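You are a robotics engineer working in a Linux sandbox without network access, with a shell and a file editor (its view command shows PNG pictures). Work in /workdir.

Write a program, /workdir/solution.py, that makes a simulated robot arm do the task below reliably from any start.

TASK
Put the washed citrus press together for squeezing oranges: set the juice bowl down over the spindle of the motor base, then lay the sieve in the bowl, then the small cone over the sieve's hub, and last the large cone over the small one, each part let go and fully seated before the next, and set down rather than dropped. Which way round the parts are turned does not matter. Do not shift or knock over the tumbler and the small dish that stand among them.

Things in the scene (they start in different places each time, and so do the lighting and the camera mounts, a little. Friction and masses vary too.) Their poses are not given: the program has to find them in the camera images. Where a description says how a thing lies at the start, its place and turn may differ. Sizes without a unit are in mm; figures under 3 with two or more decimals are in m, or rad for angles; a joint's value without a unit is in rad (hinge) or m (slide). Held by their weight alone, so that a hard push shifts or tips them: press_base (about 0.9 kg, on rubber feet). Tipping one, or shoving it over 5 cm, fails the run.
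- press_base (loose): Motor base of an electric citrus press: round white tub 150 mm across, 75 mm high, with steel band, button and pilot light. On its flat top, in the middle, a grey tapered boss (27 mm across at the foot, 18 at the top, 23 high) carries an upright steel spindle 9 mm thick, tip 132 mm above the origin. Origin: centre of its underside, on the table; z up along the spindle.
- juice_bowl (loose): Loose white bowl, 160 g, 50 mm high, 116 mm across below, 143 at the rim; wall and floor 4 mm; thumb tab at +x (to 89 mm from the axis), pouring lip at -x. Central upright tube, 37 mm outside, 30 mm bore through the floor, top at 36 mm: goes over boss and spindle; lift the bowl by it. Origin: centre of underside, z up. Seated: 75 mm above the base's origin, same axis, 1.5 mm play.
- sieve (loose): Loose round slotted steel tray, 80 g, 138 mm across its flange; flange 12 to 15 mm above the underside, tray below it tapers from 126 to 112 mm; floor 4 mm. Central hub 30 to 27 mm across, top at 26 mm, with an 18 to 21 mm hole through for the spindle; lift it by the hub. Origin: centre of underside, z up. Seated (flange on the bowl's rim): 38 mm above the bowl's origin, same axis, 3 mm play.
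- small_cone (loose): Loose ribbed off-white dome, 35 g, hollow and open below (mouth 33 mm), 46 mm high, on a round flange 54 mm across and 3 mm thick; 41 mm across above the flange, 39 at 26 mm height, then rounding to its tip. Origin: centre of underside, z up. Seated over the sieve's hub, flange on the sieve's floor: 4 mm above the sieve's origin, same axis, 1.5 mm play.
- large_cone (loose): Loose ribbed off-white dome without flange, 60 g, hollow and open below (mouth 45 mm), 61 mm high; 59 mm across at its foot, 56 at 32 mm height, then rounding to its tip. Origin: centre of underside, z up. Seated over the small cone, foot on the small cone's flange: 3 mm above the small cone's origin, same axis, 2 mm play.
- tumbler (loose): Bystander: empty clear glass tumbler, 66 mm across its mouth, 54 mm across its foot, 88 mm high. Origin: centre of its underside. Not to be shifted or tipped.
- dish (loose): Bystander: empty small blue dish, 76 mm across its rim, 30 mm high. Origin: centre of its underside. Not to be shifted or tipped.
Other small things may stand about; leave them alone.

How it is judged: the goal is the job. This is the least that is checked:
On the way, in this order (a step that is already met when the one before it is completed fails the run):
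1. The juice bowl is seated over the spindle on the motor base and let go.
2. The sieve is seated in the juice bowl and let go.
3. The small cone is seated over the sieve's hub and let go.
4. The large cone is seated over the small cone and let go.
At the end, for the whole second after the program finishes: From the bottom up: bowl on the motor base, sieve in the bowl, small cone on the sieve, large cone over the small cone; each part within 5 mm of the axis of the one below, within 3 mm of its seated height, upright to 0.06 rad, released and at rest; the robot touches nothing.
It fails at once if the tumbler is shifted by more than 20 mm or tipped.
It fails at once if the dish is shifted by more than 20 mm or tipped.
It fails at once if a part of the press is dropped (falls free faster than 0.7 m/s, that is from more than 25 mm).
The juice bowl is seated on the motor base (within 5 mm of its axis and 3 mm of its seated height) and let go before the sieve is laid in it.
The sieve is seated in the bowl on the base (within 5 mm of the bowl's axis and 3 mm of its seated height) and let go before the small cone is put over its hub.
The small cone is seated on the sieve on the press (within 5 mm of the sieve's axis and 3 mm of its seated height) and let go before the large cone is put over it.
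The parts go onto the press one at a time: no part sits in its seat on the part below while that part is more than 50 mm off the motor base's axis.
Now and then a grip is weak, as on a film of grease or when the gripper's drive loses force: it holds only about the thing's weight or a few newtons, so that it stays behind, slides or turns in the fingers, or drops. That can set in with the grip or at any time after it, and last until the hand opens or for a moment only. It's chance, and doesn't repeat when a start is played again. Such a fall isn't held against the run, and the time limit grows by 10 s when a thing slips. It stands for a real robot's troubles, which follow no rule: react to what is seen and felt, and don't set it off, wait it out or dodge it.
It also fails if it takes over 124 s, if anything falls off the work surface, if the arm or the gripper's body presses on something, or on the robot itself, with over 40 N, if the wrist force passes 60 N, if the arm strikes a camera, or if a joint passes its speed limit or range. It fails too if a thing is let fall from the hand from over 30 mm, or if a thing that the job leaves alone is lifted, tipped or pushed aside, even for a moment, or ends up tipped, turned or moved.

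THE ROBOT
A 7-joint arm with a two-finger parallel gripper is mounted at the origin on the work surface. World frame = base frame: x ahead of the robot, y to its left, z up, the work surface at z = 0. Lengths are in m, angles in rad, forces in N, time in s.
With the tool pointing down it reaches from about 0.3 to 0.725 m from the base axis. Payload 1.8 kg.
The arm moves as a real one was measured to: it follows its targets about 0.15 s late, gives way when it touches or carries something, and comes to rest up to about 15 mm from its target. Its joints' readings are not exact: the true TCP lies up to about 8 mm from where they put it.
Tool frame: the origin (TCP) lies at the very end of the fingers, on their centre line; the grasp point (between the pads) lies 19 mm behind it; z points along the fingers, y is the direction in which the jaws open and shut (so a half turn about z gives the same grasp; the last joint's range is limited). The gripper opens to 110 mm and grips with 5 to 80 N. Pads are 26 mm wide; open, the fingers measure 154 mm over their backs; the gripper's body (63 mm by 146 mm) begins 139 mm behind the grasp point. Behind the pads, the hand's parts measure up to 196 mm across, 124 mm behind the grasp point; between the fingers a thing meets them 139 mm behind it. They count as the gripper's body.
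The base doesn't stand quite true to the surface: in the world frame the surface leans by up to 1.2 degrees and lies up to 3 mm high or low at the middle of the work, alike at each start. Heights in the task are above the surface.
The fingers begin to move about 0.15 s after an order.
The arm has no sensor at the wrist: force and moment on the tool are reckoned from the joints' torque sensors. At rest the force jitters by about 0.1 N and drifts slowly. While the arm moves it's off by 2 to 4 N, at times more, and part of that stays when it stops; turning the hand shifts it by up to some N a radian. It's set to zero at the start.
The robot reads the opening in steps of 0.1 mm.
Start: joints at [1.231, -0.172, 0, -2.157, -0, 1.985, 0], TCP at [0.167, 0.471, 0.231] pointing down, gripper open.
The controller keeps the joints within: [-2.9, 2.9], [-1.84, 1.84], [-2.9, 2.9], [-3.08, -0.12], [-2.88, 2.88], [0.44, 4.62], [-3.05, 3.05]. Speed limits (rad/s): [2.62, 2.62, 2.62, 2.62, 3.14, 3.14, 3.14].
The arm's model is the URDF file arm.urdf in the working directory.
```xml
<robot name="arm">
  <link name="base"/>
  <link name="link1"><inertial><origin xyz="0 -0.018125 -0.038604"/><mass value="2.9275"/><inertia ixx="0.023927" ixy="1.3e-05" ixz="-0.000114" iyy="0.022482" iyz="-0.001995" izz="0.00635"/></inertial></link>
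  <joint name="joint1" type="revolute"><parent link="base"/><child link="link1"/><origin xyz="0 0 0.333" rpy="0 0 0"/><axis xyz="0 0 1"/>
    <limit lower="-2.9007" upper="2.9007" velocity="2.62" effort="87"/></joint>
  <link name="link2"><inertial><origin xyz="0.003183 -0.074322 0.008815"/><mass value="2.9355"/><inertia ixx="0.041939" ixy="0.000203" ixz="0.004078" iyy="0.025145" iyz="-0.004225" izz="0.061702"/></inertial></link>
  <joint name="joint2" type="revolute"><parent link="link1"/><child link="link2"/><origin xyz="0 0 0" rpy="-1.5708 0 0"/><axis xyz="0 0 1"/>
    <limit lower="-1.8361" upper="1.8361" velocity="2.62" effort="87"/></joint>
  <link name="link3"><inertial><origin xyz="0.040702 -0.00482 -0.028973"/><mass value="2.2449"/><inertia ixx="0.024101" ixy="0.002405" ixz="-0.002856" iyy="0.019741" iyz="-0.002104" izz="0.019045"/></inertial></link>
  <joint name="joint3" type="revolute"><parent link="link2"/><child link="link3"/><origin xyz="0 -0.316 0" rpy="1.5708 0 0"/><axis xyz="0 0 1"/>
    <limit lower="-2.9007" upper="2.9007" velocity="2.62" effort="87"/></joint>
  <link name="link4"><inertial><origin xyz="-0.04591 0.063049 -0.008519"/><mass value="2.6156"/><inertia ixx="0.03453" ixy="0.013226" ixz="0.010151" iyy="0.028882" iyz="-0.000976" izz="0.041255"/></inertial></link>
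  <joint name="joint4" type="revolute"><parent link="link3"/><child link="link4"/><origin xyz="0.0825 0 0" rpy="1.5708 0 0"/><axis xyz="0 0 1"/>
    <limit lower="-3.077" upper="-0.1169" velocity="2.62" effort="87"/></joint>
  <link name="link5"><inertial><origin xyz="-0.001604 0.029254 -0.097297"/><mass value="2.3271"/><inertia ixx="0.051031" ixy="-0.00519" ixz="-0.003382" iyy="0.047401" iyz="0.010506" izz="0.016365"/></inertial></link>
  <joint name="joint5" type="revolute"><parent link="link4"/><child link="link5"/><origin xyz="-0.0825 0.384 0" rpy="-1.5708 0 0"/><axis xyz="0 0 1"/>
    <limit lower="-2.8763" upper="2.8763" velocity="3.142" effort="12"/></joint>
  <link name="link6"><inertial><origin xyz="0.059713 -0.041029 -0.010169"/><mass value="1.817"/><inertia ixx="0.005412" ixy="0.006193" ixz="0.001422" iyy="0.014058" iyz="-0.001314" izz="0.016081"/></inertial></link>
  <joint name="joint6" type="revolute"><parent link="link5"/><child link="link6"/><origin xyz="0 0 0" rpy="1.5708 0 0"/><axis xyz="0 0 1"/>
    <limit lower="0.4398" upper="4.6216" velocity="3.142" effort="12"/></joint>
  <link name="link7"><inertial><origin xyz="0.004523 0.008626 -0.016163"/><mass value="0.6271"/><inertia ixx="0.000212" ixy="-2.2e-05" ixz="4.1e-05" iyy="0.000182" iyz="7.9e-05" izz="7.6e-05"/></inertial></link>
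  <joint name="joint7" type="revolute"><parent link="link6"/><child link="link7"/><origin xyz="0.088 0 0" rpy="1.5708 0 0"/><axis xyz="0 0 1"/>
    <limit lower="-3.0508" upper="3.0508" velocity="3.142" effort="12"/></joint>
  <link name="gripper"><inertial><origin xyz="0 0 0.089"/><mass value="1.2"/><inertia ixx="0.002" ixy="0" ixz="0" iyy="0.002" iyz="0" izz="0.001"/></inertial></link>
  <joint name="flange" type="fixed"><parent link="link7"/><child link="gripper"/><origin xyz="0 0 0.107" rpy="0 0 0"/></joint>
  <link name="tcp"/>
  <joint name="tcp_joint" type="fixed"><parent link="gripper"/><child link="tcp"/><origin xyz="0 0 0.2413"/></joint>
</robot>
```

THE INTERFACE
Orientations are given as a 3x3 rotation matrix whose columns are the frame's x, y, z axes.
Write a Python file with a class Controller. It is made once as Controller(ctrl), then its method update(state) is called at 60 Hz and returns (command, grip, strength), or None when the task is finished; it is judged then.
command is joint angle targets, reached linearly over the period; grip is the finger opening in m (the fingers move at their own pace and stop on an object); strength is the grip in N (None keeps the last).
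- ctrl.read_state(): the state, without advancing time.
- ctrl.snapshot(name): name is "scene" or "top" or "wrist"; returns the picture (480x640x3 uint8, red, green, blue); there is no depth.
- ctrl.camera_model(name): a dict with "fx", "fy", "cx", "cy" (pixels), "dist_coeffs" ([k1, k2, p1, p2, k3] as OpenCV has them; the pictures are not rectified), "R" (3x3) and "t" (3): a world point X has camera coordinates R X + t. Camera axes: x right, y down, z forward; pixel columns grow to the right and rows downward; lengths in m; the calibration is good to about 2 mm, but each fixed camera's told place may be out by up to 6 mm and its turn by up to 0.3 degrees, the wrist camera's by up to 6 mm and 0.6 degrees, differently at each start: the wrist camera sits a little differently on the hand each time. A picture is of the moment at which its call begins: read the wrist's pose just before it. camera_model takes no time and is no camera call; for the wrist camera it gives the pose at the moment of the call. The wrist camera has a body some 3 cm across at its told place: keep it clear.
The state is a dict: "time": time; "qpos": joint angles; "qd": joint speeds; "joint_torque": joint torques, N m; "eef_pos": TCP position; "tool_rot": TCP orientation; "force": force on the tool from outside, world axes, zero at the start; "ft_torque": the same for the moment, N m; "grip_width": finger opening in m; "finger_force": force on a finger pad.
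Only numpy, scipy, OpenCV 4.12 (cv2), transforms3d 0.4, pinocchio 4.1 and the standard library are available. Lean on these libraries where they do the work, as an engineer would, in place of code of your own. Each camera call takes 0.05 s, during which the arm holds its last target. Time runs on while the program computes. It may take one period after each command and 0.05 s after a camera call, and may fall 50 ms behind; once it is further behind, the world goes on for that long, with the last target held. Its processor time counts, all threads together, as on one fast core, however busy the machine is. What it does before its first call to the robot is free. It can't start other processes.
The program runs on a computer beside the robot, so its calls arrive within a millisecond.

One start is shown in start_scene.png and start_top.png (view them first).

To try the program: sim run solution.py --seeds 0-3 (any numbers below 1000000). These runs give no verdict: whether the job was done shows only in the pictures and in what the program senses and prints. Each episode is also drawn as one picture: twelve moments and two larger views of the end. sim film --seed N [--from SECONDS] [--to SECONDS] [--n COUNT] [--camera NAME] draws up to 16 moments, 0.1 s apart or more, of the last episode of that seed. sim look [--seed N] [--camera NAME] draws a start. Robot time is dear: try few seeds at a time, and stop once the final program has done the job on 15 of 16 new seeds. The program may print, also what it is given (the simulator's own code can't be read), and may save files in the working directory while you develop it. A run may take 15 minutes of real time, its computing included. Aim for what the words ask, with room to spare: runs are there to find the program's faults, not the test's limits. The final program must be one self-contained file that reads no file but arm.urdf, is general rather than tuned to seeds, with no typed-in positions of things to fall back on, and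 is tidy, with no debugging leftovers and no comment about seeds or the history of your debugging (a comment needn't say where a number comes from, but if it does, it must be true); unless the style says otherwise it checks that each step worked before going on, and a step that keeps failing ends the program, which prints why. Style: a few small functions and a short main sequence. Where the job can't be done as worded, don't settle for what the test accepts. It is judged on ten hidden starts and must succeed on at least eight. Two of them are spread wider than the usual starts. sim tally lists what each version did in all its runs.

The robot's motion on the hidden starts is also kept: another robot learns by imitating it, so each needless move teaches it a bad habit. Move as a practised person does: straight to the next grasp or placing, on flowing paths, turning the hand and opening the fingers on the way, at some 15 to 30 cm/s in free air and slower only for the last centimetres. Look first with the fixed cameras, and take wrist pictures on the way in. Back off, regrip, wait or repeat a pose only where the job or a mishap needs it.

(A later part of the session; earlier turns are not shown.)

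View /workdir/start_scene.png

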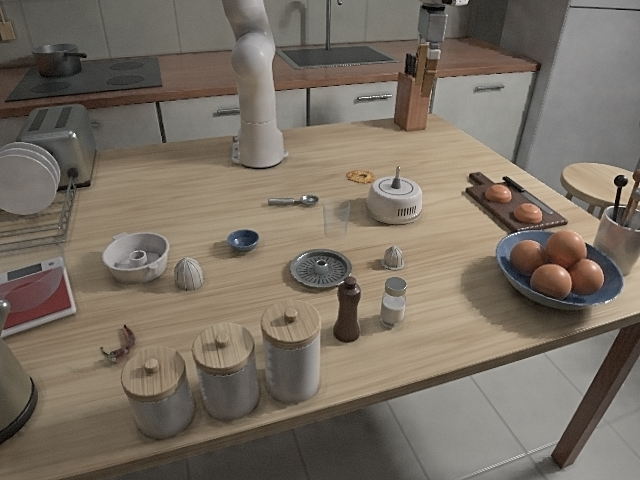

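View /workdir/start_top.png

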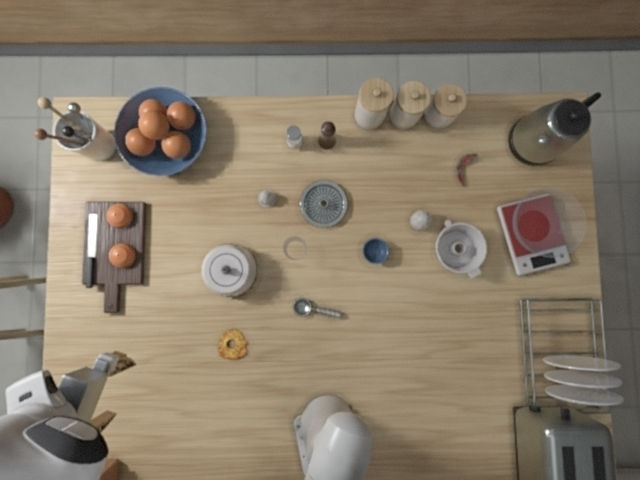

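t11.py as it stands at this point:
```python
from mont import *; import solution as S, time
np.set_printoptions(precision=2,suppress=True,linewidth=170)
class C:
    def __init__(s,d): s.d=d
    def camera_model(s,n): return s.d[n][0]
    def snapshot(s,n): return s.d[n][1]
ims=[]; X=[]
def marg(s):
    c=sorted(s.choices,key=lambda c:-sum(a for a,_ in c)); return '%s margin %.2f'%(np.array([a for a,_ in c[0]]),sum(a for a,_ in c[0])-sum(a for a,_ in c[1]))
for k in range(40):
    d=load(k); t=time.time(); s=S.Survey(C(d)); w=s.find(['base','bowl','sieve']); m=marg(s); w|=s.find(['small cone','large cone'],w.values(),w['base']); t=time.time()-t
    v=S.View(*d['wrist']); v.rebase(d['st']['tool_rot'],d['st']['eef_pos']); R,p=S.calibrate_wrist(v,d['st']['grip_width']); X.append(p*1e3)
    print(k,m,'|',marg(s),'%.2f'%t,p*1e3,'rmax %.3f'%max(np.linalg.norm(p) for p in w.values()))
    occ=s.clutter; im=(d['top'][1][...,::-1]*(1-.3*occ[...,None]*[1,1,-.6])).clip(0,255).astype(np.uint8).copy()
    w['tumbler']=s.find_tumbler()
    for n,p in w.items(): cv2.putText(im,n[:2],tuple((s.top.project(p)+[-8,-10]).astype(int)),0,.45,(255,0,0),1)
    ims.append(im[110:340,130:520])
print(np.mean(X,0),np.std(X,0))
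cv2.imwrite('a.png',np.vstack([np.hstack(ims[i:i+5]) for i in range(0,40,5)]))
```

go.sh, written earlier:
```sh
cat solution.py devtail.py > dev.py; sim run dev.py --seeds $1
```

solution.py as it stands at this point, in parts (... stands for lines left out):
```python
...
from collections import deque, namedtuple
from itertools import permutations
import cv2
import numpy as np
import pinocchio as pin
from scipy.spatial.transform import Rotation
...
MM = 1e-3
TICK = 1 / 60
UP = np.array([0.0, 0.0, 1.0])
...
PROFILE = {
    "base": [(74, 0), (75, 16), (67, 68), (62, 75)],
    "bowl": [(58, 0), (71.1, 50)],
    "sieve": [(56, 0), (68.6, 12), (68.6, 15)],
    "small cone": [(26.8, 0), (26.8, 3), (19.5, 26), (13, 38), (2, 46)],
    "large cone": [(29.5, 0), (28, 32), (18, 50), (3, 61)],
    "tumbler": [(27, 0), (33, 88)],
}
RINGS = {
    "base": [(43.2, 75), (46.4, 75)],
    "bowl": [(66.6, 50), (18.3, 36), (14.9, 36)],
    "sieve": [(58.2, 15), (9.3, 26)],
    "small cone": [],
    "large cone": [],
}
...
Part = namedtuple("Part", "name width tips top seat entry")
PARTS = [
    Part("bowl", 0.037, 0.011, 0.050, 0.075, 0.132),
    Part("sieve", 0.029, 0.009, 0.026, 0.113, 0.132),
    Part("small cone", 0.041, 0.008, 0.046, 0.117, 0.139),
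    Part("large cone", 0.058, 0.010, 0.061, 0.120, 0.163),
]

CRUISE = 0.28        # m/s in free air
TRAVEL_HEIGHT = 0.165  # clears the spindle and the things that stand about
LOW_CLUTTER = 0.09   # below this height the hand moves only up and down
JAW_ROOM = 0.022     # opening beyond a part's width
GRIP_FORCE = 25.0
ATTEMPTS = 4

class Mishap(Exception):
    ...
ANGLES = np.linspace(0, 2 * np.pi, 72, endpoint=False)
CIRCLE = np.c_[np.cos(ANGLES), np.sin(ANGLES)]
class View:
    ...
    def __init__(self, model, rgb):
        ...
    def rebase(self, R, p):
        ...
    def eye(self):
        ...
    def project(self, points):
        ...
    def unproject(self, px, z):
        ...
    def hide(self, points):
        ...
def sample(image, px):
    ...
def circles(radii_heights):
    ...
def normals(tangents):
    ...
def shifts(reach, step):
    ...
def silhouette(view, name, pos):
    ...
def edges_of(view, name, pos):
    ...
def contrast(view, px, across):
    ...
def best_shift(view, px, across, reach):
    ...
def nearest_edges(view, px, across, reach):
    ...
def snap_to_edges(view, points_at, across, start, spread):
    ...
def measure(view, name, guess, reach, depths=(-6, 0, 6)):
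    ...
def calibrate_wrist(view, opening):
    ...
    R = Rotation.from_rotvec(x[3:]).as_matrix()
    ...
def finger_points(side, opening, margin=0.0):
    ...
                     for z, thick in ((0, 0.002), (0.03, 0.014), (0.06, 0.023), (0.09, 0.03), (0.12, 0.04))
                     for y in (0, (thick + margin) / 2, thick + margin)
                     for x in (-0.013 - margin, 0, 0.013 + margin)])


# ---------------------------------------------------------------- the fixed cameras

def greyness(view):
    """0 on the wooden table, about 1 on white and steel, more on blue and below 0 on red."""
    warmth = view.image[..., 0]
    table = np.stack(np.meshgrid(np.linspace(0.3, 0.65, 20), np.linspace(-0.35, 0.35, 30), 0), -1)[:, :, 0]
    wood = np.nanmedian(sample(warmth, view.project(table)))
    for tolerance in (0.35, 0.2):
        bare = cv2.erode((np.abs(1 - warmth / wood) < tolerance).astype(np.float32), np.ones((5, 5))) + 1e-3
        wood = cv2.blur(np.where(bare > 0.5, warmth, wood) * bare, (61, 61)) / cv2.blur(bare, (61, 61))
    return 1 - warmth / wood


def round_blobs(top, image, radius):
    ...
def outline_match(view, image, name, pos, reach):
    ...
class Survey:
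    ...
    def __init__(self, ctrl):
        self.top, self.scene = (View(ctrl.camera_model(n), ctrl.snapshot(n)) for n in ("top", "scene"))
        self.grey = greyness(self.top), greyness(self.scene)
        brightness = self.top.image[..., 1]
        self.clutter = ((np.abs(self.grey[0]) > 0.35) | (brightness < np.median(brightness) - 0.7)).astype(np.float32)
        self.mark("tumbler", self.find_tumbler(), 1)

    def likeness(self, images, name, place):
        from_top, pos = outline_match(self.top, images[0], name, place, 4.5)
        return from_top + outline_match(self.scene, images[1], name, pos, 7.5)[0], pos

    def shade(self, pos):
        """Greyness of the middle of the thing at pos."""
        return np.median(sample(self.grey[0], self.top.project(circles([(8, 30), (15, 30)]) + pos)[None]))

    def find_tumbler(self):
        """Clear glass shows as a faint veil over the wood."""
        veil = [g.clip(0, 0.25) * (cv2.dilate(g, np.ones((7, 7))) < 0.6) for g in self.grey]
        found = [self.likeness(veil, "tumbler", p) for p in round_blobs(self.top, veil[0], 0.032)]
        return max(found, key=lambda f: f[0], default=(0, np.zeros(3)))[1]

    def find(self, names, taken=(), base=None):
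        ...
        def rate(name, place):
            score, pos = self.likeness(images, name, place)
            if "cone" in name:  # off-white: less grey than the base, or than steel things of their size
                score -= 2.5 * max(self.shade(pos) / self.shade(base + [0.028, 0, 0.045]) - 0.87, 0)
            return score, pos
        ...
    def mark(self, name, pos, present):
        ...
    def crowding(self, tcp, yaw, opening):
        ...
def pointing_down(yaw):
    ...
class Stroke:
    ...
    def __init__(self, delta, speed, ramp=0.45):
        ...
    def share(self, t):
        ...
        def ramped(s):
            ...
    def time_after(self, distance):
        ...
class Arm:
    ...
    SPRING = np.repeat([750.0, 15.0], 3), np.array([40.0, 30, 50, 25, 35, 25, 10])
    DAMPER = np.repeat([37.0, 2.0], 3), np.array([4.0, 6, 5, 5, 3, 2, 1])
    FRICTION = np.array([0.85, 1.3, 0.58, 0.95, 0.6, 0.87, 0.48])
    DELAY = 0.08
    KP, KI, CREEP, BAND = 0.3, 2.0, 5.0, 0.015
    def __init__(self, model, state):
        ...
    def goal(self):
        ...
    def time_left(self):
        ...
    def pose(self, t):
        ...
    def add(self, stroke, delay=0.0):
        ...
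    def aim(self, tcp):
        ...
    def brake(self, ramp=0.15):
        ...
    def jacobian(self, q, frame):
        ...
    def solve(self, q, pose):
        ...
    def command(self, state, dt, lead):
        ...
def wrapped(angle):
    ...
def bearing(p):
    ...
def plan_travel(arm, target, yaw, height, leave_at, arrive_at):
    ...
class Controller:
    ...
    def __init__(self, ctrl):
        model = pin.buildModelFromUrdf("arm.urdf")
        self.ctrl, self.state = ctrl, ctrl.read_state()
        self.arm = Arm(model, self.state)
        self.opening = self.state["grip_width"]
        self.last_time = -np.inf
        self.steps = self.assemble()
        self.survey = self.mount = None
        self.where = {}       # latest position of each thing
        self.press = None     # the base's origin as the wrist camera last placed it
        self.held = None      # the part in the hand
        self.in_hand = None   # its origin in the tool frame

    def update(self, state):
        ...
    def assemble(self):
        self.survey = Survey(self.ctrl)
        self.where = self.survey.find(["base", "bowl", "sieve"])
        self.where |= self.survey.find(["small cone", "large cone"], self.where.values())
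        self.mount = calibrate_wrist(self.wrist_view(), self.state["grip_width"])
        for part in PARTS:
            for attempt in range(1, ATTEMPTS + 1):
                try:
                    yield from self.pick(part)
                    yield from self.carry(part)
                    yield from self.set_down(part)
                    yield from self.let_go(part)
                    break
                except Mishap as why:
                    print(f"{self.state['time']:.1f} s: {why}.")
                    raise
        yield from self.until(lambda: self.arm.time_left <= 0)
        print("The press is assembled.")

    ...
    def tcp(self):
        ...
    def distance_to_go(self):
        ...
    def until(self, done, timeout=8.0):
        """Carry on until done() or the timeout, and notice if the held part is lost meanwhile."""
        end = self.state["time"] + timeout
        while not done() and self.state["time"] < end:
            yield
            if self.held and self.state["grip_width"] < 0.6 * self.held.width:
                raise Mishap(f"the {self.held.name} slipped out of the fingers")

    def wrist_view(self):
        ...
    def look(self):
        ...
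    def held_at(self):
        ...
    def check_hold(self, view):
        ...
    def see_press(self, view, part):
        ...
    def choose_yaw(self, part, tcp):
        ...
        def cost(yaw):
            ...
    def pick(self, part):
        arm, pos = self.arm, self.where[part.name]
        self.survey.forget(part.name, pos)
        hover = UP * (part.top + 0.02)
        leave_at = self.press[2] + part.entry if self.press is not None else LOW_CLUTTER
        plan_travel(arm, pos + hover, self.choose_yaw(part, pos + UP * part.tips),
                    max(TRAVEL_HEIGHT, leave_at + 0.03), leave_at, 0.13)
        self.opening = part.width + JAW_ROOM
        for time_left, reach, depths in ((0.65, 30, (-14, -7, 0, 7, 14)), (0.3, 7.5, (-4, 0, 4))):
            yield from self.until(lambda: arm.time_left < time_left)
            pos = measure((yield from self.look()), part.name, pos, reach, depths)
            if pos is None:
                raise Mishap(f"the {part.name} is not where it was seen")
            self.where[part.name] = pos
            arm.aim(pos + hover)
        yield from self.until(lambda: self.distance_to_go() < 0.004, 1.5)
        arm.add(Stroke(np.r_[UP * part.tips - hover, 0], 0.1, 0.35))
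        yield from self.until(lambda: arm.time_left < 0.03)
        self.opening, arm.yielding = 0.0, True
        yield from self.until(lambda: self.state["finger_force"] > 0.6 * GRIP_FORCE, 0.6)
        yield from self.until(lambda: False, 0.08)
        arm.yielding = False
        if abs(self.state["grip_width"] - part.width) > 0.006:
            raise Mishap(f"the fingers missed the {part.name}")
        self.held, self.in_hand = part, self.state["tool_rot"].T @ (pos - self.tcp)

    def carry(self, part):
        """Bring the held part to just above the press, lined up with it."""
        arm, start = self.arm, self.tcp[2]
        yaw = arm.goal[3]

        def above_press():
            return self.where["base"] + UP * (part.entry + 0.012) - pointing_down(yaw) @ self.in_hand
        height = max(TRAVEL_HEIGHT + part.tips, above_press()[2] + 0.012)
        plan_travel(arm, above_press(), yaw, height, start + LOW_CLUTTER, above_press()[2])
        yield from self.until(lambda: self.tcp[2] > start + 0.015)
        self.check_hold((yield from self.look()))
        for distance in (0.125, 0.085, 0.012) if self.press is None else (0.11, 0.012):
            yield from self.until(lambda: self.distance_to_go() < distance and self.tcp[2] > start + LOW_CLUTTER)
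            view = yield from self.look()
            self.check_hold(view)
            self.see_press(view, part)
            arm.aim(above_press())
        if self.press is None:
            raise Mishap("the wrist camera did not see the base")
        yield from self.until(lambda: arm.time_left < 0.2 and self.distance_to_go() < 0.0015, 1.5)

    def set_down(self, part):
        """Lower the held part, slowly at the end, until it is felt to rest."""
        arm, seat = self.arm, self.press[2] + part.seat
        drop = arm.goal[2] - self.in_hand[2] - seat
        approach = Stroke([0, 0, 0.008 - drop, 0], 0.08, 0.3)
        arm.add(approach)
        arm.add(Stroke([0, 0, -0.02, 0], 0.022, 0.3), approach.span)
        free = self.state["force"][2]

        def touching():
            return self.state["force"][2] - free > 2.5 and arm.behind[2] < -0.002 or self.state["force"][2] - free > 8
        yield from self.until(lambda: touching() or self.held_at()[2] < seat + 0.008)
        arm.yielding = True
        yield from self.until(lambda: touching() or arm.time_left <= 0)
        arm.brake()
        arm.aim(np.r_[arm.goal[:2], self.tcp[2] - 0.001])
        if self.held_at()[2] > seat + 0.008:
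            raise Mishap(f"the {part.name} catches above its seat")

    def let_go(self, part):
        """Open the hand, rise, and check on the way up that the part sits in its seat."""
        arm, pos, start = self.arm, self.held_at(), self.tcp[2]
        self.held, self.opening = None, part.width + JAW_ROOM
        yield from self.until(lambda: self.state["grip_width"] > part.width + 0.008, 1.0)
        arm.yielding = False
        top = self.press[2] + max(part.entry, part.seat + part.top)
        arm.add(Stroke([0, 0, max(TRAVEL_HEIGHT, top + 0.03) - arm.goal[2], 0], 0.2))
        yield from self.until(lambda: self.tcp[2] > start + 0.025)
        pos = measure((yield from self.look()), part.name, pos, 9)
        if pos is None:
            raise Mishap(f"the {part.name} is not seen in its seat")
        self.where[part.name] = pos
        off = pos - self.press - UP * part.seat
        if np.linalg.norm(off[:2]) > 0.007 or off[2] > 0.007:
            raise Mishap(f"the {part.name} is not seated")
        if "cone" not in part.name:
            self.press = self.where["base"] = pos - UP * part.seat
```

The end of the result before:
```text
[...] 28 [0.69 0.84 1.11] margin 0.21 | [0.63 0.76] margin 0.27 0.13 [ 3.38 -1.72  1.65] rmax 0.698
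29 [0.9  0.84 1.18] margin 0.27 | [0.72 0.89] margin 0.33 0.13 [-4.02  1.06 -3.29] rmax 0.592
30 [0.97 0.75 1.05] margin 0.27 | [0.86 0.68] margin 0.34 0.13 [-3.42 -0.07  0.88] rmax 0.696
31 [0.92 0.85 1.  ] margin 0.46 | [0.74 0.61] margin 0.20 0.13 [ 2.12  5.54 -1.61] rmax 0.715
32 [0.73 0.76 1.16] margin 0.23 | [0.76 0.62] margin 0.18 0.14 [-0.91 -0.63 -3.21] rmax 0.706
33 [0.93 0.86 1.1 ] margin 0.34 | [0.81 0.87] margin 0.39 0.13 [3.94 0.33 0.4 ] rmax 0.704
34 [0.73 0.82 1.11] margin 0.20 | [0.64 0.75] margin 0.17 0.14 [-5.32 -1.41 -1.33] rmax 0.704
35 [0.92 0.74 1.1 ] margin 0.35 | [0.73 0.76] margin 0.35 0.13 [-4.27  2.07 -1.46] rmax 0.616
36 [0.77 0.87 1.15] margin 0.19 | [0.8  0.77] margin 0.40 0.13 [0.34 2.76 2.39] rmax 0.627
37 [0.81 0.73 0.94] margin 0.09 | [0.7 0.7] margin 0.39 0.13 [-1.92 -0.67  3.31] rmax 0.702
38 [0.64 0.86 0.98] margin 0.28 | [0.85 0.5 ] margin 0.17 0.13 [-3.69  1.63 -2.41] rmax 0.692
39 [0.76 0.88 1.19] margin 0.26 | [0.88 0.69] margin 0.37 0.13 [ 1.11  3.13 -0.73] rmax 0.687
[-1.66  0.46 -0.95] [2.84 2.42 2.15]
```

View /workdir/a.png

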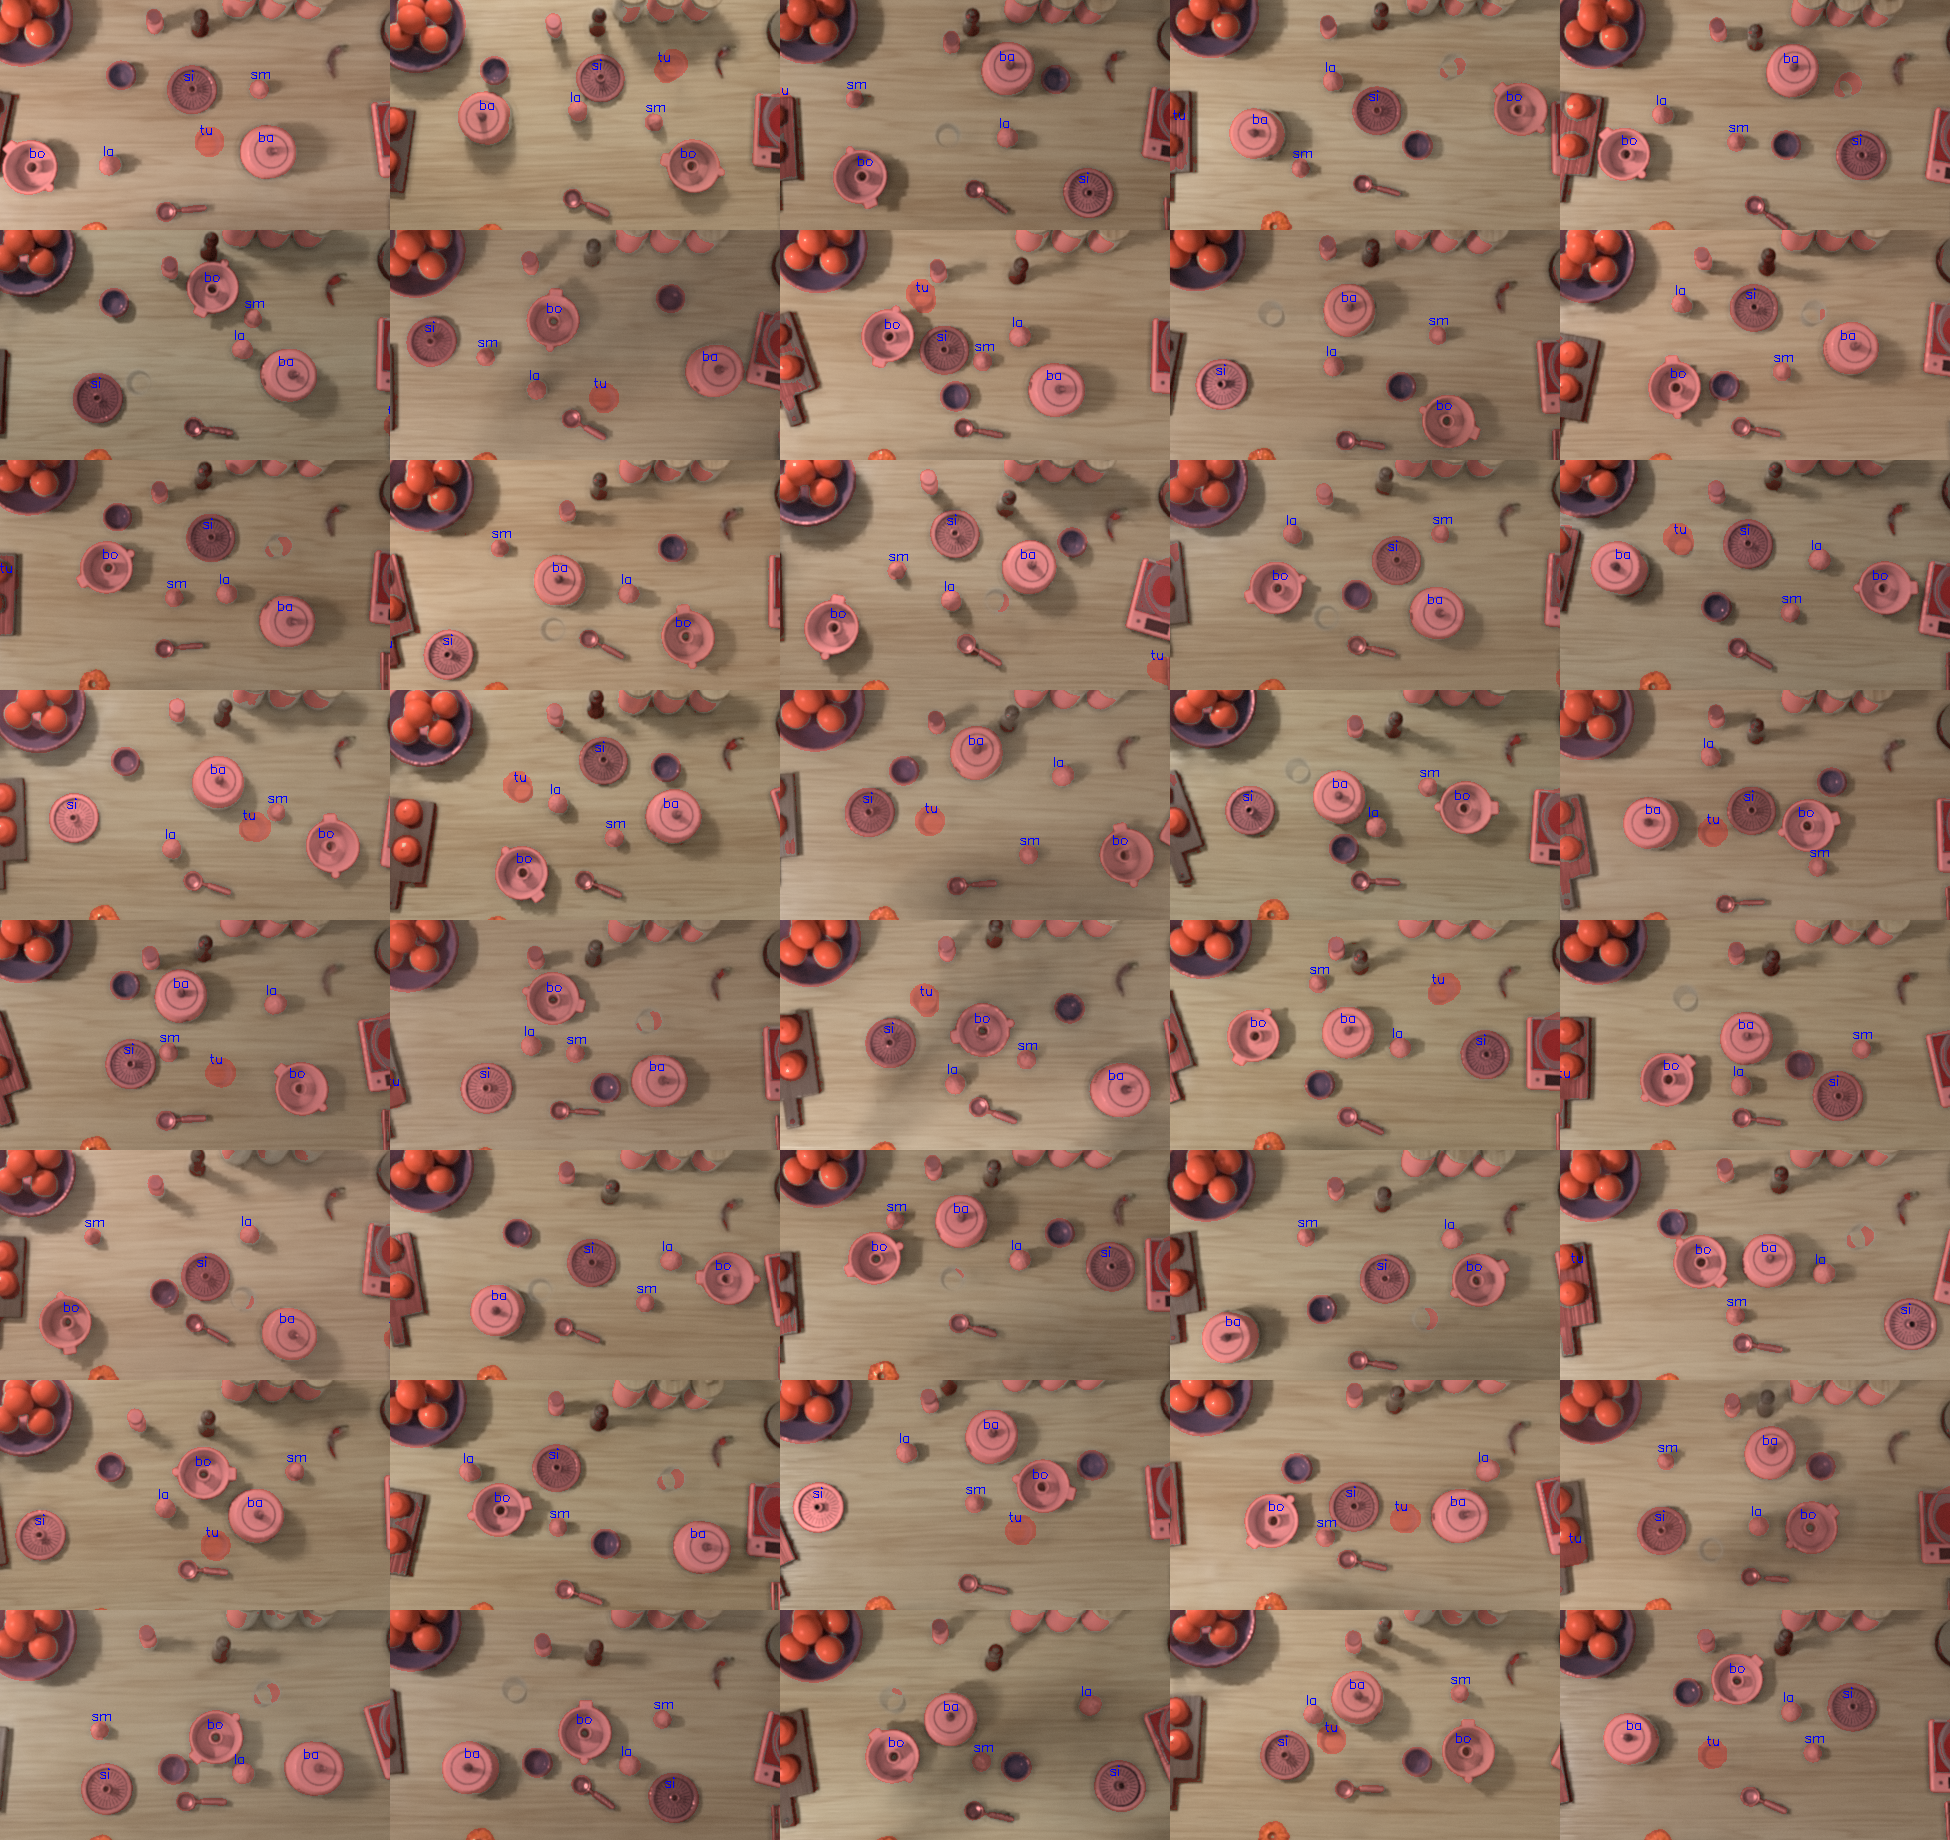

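```bash
cd /workdir; python - <<'E'
s=open('solution.py').read()
def rep(a,b):
    global s
    assert a in s,a
    s=s.replace(a,b)
rep('''np.median(brightness) - 0.7)).astype(np.float32)
        self.mark("tumbler", self.find_tumbler(), 1)
''','''on_table(self.top, brightness) - 0.55)).astype(np.float32)
        for pos in self.maybe_tumblers():
            self.mark("tumbler", pos, 1)
''')
rep('''def greyness(view):''','''def on_table(view, image):
    """The image's median over the work area."""
    area = np.stack(np.meshgrid(np.linspace(0.3, 0.65, 20), np.linspace(-0.35, 0.35, 30), 0), -1)[:, :, 0]
    return np.nanmedian(sample(image, view.project(area)))


def greyness(view):''')
rep('''    table = np.stack(np.meshgrid(np.linspace(0.3, 0.65, 20), np.linspace(-0.35, 0.35, 30), 0), -1)[:, :, 0]
    wood = np.nanmedian(sample(warmth, view.project(table)))
''','''    wood = on_table(view, warmth)
''')
rep('''    def shade(self, pos):
        """Greyness of the middle of the thing at pos."""
        return np.median(sample(self.grey[0], self.top.project(circles([(8, 30), (15, 30)]) + pos)[None]))

    def find_tumbler(self):''','''    def shade(self, pos, *rings):
        """Median greyness on these circles about pos, from above."""
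        return np.median(sample(self.grey[0], self.top.project(circles(rings) + pos)[None]))

    def maybe_tumblers(self):''')
rep('''        return max(found, key=lambda f: f[0], default=(0, np.zeros(3)))[1]''','''        return [pos for score, pos in found if score > 0.1]''')
rep('''                score -= 2.5 * max(self.shade(pos) / self.shade(base + [0.028, 0, 0.045]) - 0.87, 0)
''','''                score -= 2.5 * max(self.shade(pos, (8, 30), (15, 30)) / self.shade(base, (30, 75)) - 0.87, 0)
            if name == "bowl":  # the table shows through its bore
                score += 0.4 * np.clip(self.shade(pos, (35, 20)) - self.shade(pos, (3, 18)), 0, 1)
''')
rep('''["small cone", "large cone"], self.where.values())''','''["small cone", "large cone"], self.where.values(), self.where["base"])''')
rep("self.survey.forget(part.name, pos)","self.survey.mark(part.name, pos, 0)")
rep("CRUISE = 0.28 ","CRUISE = 0.26 ")
a=s.index("        for part in PARTS:\n            for attempt"); b=s.index("        yield from self.until(lambda: self.arm.time_left <= 0)\n        print(")
s=s[:a]+'''        self.spot = dict(self.where)
        for part in PARTS:
            for _ in range(ATTEMPTS):
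                try:
                    yield from self.pick(part)
                    yield from self.carry(part)
                    yield from self.set_down(part)
                    yield from self.let_go(part)
                except Mishap as why:
                    print(f"At {self.state['time']:.1f} s {why}.")
                    yield from self.recover(part)
                if self.is_seated(part):
                    break
            else:
                raise Mishap(f"the {part.name} is not seated after {ATTEMPTS} attempts")
'''+s[b:]
rep('''        self.press = None     #''','''        self.spot = {}        # where each part last stood on the table
        self.press = None     #''')
rep('''        self.last_time = -np.inf
''','''        self.home = self.arm.goal
        self.last_time = -np.inf
''')
rep('''            if self.held and self.state["grip_width"] < 0.6 * self.held.width:
                raise Mishap(f"the {self.held.name} slipped out of the fingers")
''','''            if self.held and not self.gripping(self.held):
                raise Mishap(f"the {self.held.name} slipped out of the fingers")

    def gripping(self, part):
        return self.state["grip_width"] > 0.6 * part.width

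    def over_press(self, pos):
        return np.linalg.norm((pos - self.where["base"])[:2]) < 0.075

    def is_seated(self, part):
        if self.press is None:
            return False
        off = self.where[part.name] - self.press - UP * part.seat
        return np.linalg.norm(off[:2]) < 0.007 and off[2] < 0.007
''')
rep('''            self.where[part.name] = pos
            arm.aim(pos + hover)
''','''            self.where[part.name] = pos
            arm.aim(pos + hover)
        if not self.over_press(pos):
            self.spot[part.name] = pos
''')
rep('''abs(self.state["grip_width"] - part.width) > 0.006''','''not -0.01 < self.state["grip_width"] - part.width < 0.003''')
rep('''        yield from self.until(lambda: self.tcp[2] > start + 0.015)
        self.check_hold((yield from self.look()))
        for distance in (0.125, 0.085, 0.012) if self.press is None else (0.11, 0.012):
            yield from self.until(lambda: self.distance_to_go() < distance and self.tcp[2] > start + LOW_CLUTTER)
''','''        yield from self.until(lambda: self.tcp[2] > start + 0.012)
        self.check_hold((yield from self.look()))
        if self.in_hand[2] > part.tips + 0.007:
            raise Mishap(f"the {part.name} slides in the fingers")
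        for distance in (0.13, 0.09, 0.015) if self.press is None else (0.11, 0.015):
            yield from self.until(lambda: self.distance_to_go() < distance and self.tcp[2] > min(start + LOW_CLUTTER, 0.13))
''')
rep("arm.time_left < 0.2 and self.distance_to_go() < 0.0015, 1.5)","arm.time_left < 0.25 and self.distance_to_go() < 0.003, 1.0)")
a=s.index("    def set_down(self, part):")
s=s[:a]+'''    def lower(self, rest):
        """Go down, slowly at the end, until a stop is felt; it is expected with the fingertips at height rest."""
        arm = self.arm
        approach = Stroke([0, 0, min(rest + 0.007 - arm.goal[2], 0), 0], 0.09, 0.3)
        arm.add(approach)
        arm.add(Stroke([0, 0, rest - 0.012 - arm.goal[2], 0], 0.022, 0.3), approach.span if approach.delta[2] else 0)
        lately = deque([self.state["force"][2]], maxlen=20)

        def stopped():
            push = self.state["force"][2] - np.median(lately)
            lately.append(self.state["force"][2])
            near = self.tcp[2] < rest + 0.005
            arm.yielding = self.tcp[2] < rest + 0.008
            return push > (3.5 if near else 8) or arm.behind[2] < -0.005 or arm.time_left <= 0
        yield from self.until(stopped)
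        arm.brake(0.08)
        arm.aim(np.r_[arm.goal[:2], self.tcp[2]])

    def open_hand(self, part):
        self.held, self.opening = None, part.width + JAW_ROOM
        yield from self.until(lambda: self.state["grip_width"] > part.width + 0.006, 1.0)
        self.arm.yielding = False

    def rise(self, height):
        self.arm.add(Stroke([0, 0, max(height - self.arm.goal[2], 0), 0], 0.2))

    def set_down(self, part):
        rest = self.press[2] + part.seat + self.in_hand[2]
        yield from self.lower(rest)
        if self.tcp[2] > rest + 0.008:
            raise Mishap(f"the {part.name} catches above its seat")

    def let_go(self, part):
        """Open the hand, rise, and check on the way up that the part sits in its seat."""
        seat, start = self.press + UP * part.seat, self.tcp[2]
        yield from self.open_hand(part)
        self.rise(self.press[2] + max(part.entry, part.seat + part.top) + 0.035)
        yield from self.until(lambda: self.tcp[2] > start + 0.012)
        pos = measure((yield from self.look()), part.name, seat, 10.5)
        if pos is not None:
            self.where[part.name] = pos
        if not self.is_seated(part):
            raise Mishap(f"the {part.name} is not seen in its seat")
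        if "cone" not in part.name:
            self.press = self.where["base"] = pos - UP * part.seat

    # ---- after a mishap

    def recover(self, part):
        """Empty the hand safely and find the part again."""
        arm = self.arm
        arm.brake()
        arm.yielding = False
        if self.held and self.gripping(part):
            try:
                yield from self.put_back(part)
            except Mishap:
                arm.brake()
        yield from self.open_hand(part)
        yield from self.find_again(part)

    def put_back(self, part):
        arm, spot = self.arm, self.spot[part.name] + UP * part.tips
        if np.linalg.norm((arm.goal[:3] - spot)[:2]) > 0.015:
            height = max(TRAVEL_HEIGHT, part.entry + 0.02) + self.in_hand[2]
            plan_travel(arm, spot + UP * 0.04, arm.goal[3], height, height - 0.01, 0.13)
            yield from self.until(lambda: arm.time_left < 0.2)
        yield from self.lower(spot[2])

    def find_again(self, part):
        """Look under the hand; failing that, move out of the way and use the fixed cameras."""
        arm = self.arm
        on_press = self.over_press(self.tcp)
        level = self.where["base"][2] + part.seat if on_press else self.spot[part.name][2]
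        self.rise(level + part.top + 0.02)
        yield from self.until(lambda: arm.time_left <= 0)
        if self.tcp[2] > level + part.top + 0.04:
            yield from self.until(lambda: False, 0.5)  # let a fallen part come to rest
        pos = measure((yield from self.look()), part.name, np.r_[self.tcp[:2], level], 90)
        if pos is None:
            plan_travel(arm, self.home[:3], arm.goal[3], self.home[2], TRAVEL_HEIGHT, self.home[2])
            yield from self.until(lambda: arm.time_left <= 0)
            self.survey = Survey(self.ctrl)
            others = [p for name, p in self.where.items() if name != part.name]
            pos = self.survey.find([part.name], others, self.where["base"])[part.name]
        self.where[part.name] = pos
'''
open('solution.py','w').write(s)
E
sed -i "/find_tumbler/d" t11.py; python t11.py | awk '{print $1,$6,$11}' | tr '\n' ';'; sh go.sh 0-2
```

View /workdir/a.png

```text
0 0.72 margin;1 0.52 0.39;2 0.57 0.33;3 0.46 0.24;4 0.62 0.23;5 0.52 0.50;6 0.56 0.11;7 0.65 margin;8 margin margin;9 margin margin;10 0.61 0.32;11 0.49 0.33;12 0.66 0.49;13 0.49 0.28;14 0.45 0.44;15 0.50 0.39;16 0.65 0.36;17 0.50 0.44;18 0.52 0.47;19 margin ];20 0.62 0.28;21 0.55 0.22;22 margin margin;23 0.45 0.28;24 0.57 0.42;25 0.50 0.24;26 0.43 0.46;27 0.59 0.33;28 0.41 0.27;29 0.54 0.33;30 0.55 0.34;31 margin margin;32 0.49 0.18;33 margin margin;34 0.47 0.17;35 margin margin;36 0.49 0.40;37 0.41 0.39;38 0.38 margin;39 0.46 0.37;[-1.66 2.15] ;seed 0: ran (38.73 s, 0.17 s of it while the program computed)
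  peaks (forces smoothed over 0.04 s; joint_speed as a share of its limit): {'wrist_N': 8.57, 'joint_speed': 0.4}
  printed:
    At 20.1 s the small cone catches above its seat.
    At 36.5 s the large cone is not seen in its seat.
    The press is assembled.
    runs/r24512381.pkl
seed 1: ran (39.94 s, 0.82 s of it while the program computed)
  peaks (forces smoothed over 0.04 s; joint_speed as a share of its limit): {'wrist_N': 5.64, 'joint_speed': 0.33}
  printed:
    At 5.5 s the bowl slides in the fingers.
    At 11.7 s the wrist camera did not see the base.
    At 22.3 s the wrist camera did not see the base.
    At 32.9 s the wrist camera did not see the base.
    Giving up: the bowl is not seated after 4 attempts.
    runs/r24507595.pkl
seed 2: ran (34.46 s, 0.17 s of it while the program computed)
  peaks (forces smoothed over 0.04 s; joint_speed as a share of its limit): {'wrist_N': 6.61, 'joint_speed': 0.48}
  printed:
    At 26.2 s the large cone slides in the fingers.
    At 32.3 s the large cone is not seen in its seat.
    The press is assembled.
    runs/r24523608.pkl
seed 0 drawn, picture: /workdir/pics/film_45_0.png
seed 1 drawn, picture: /workdir/pics/film_45_1.png
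seed 2 drawn, picture: /workdir/pics/film_45_2.png
3 run
```

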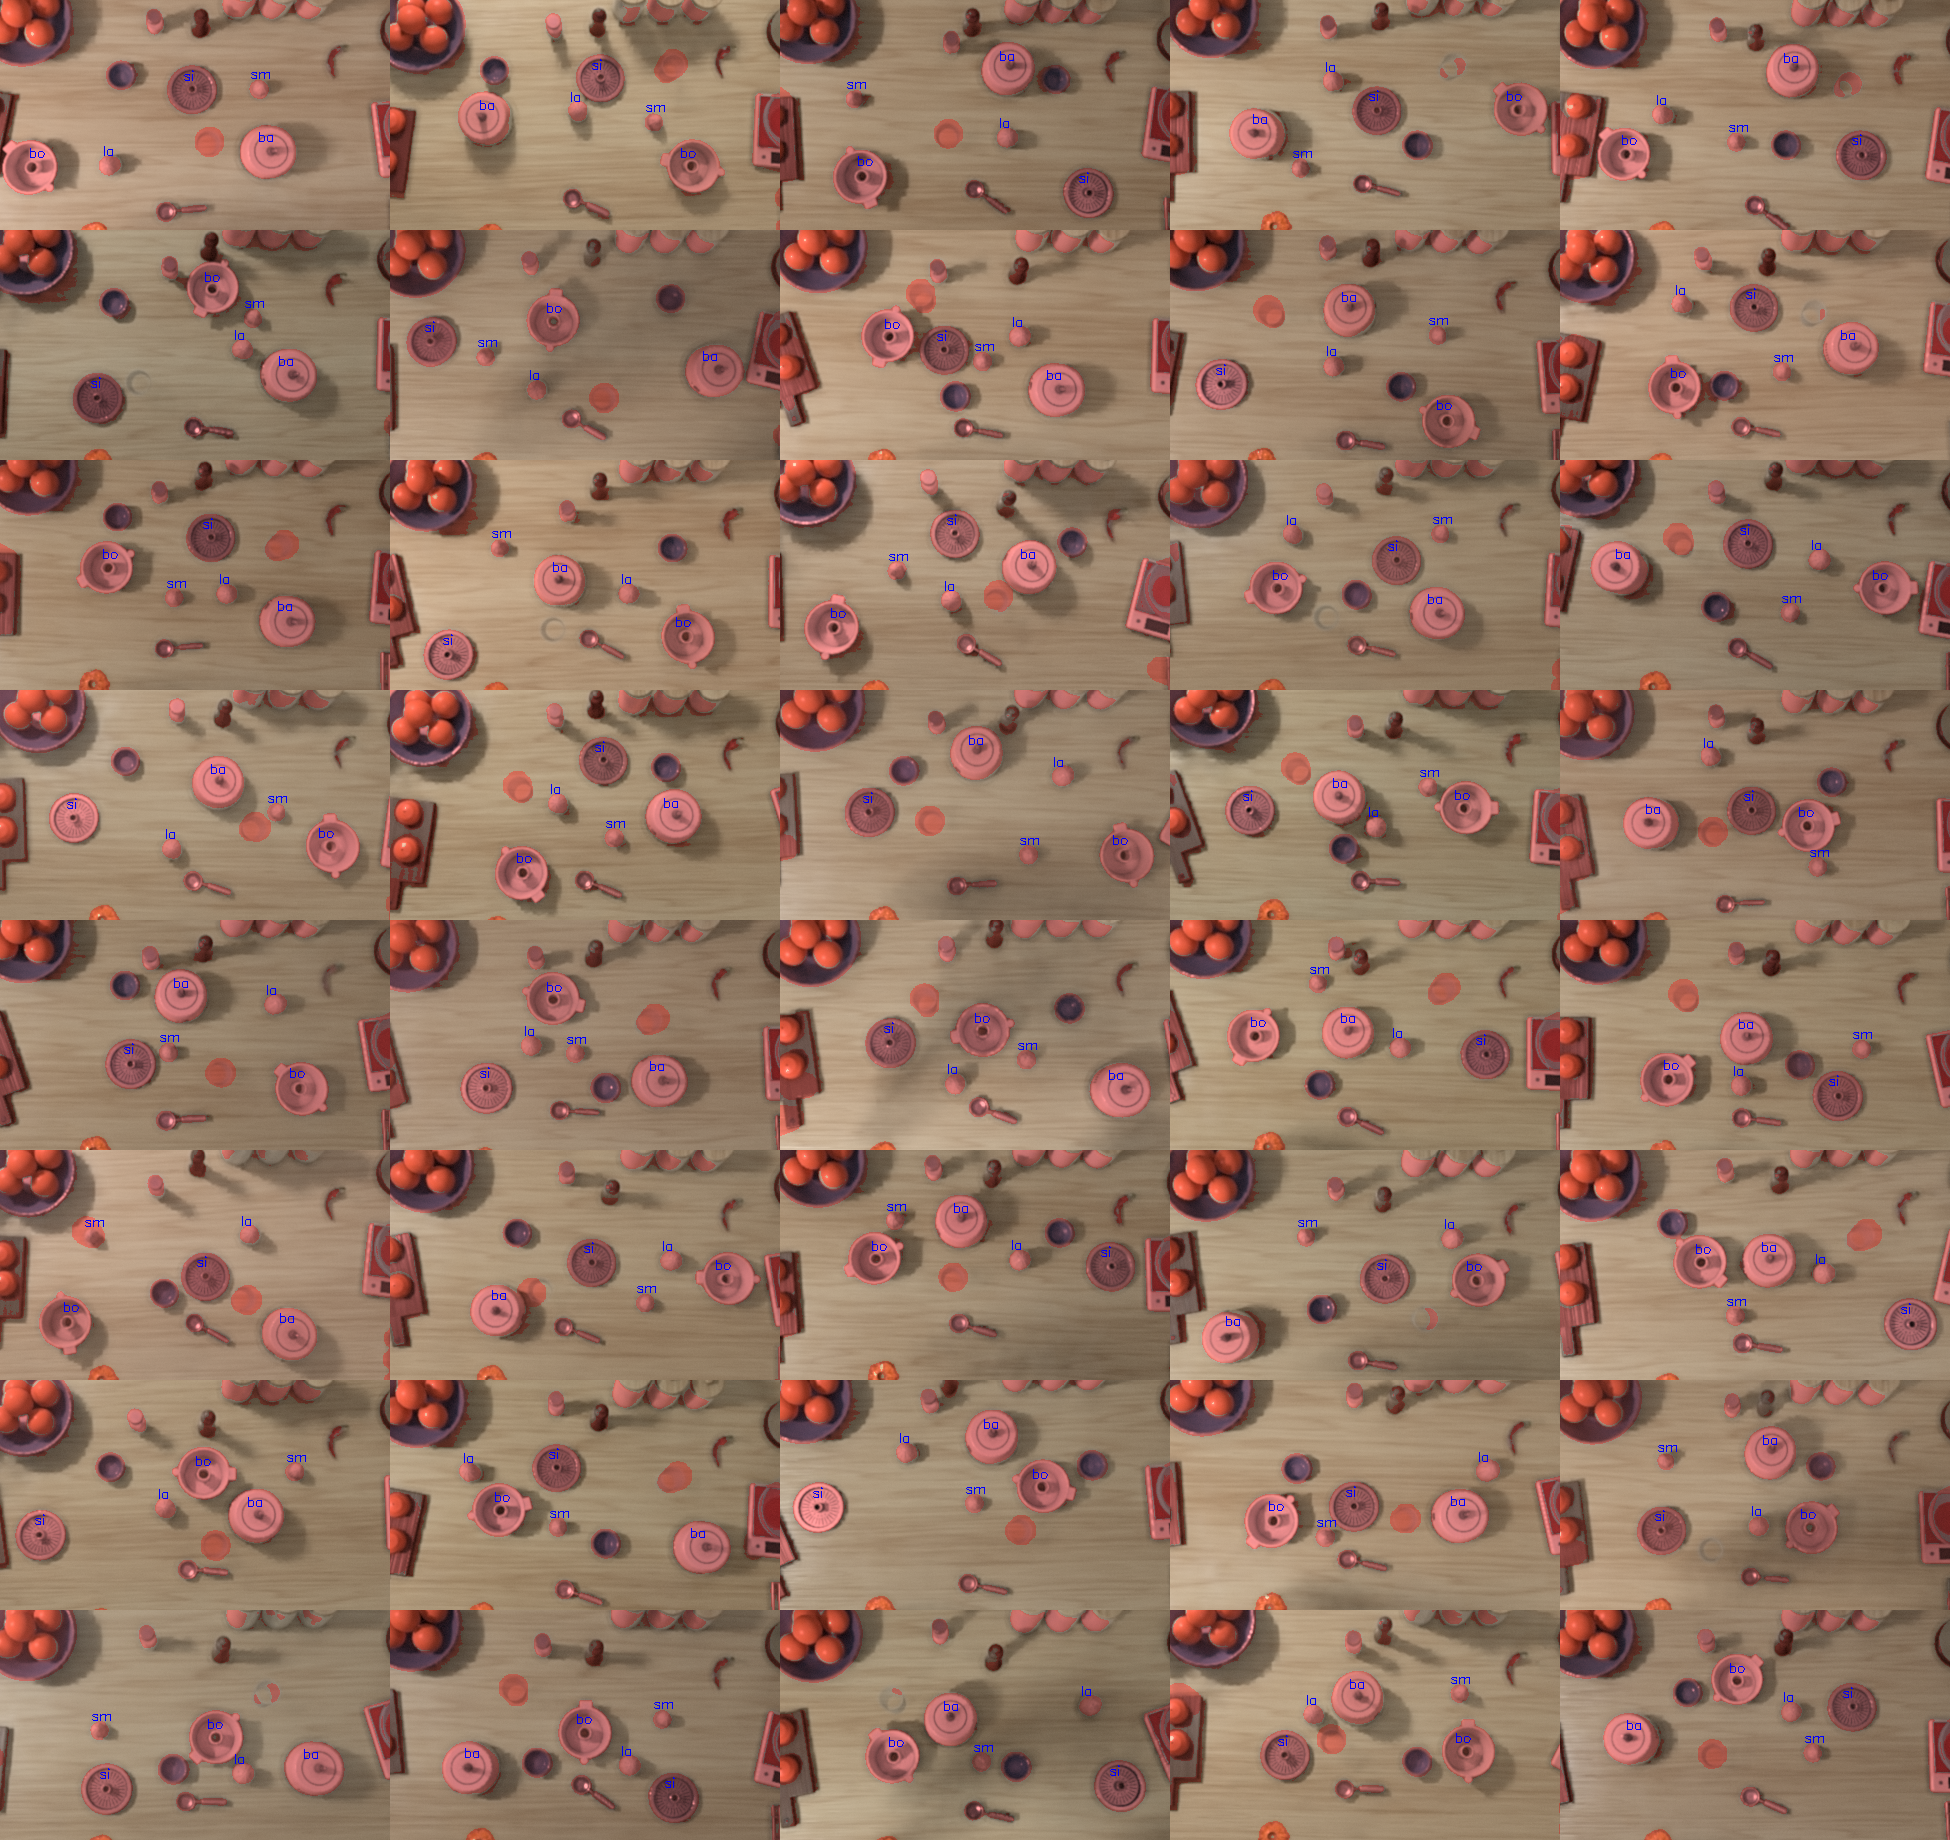

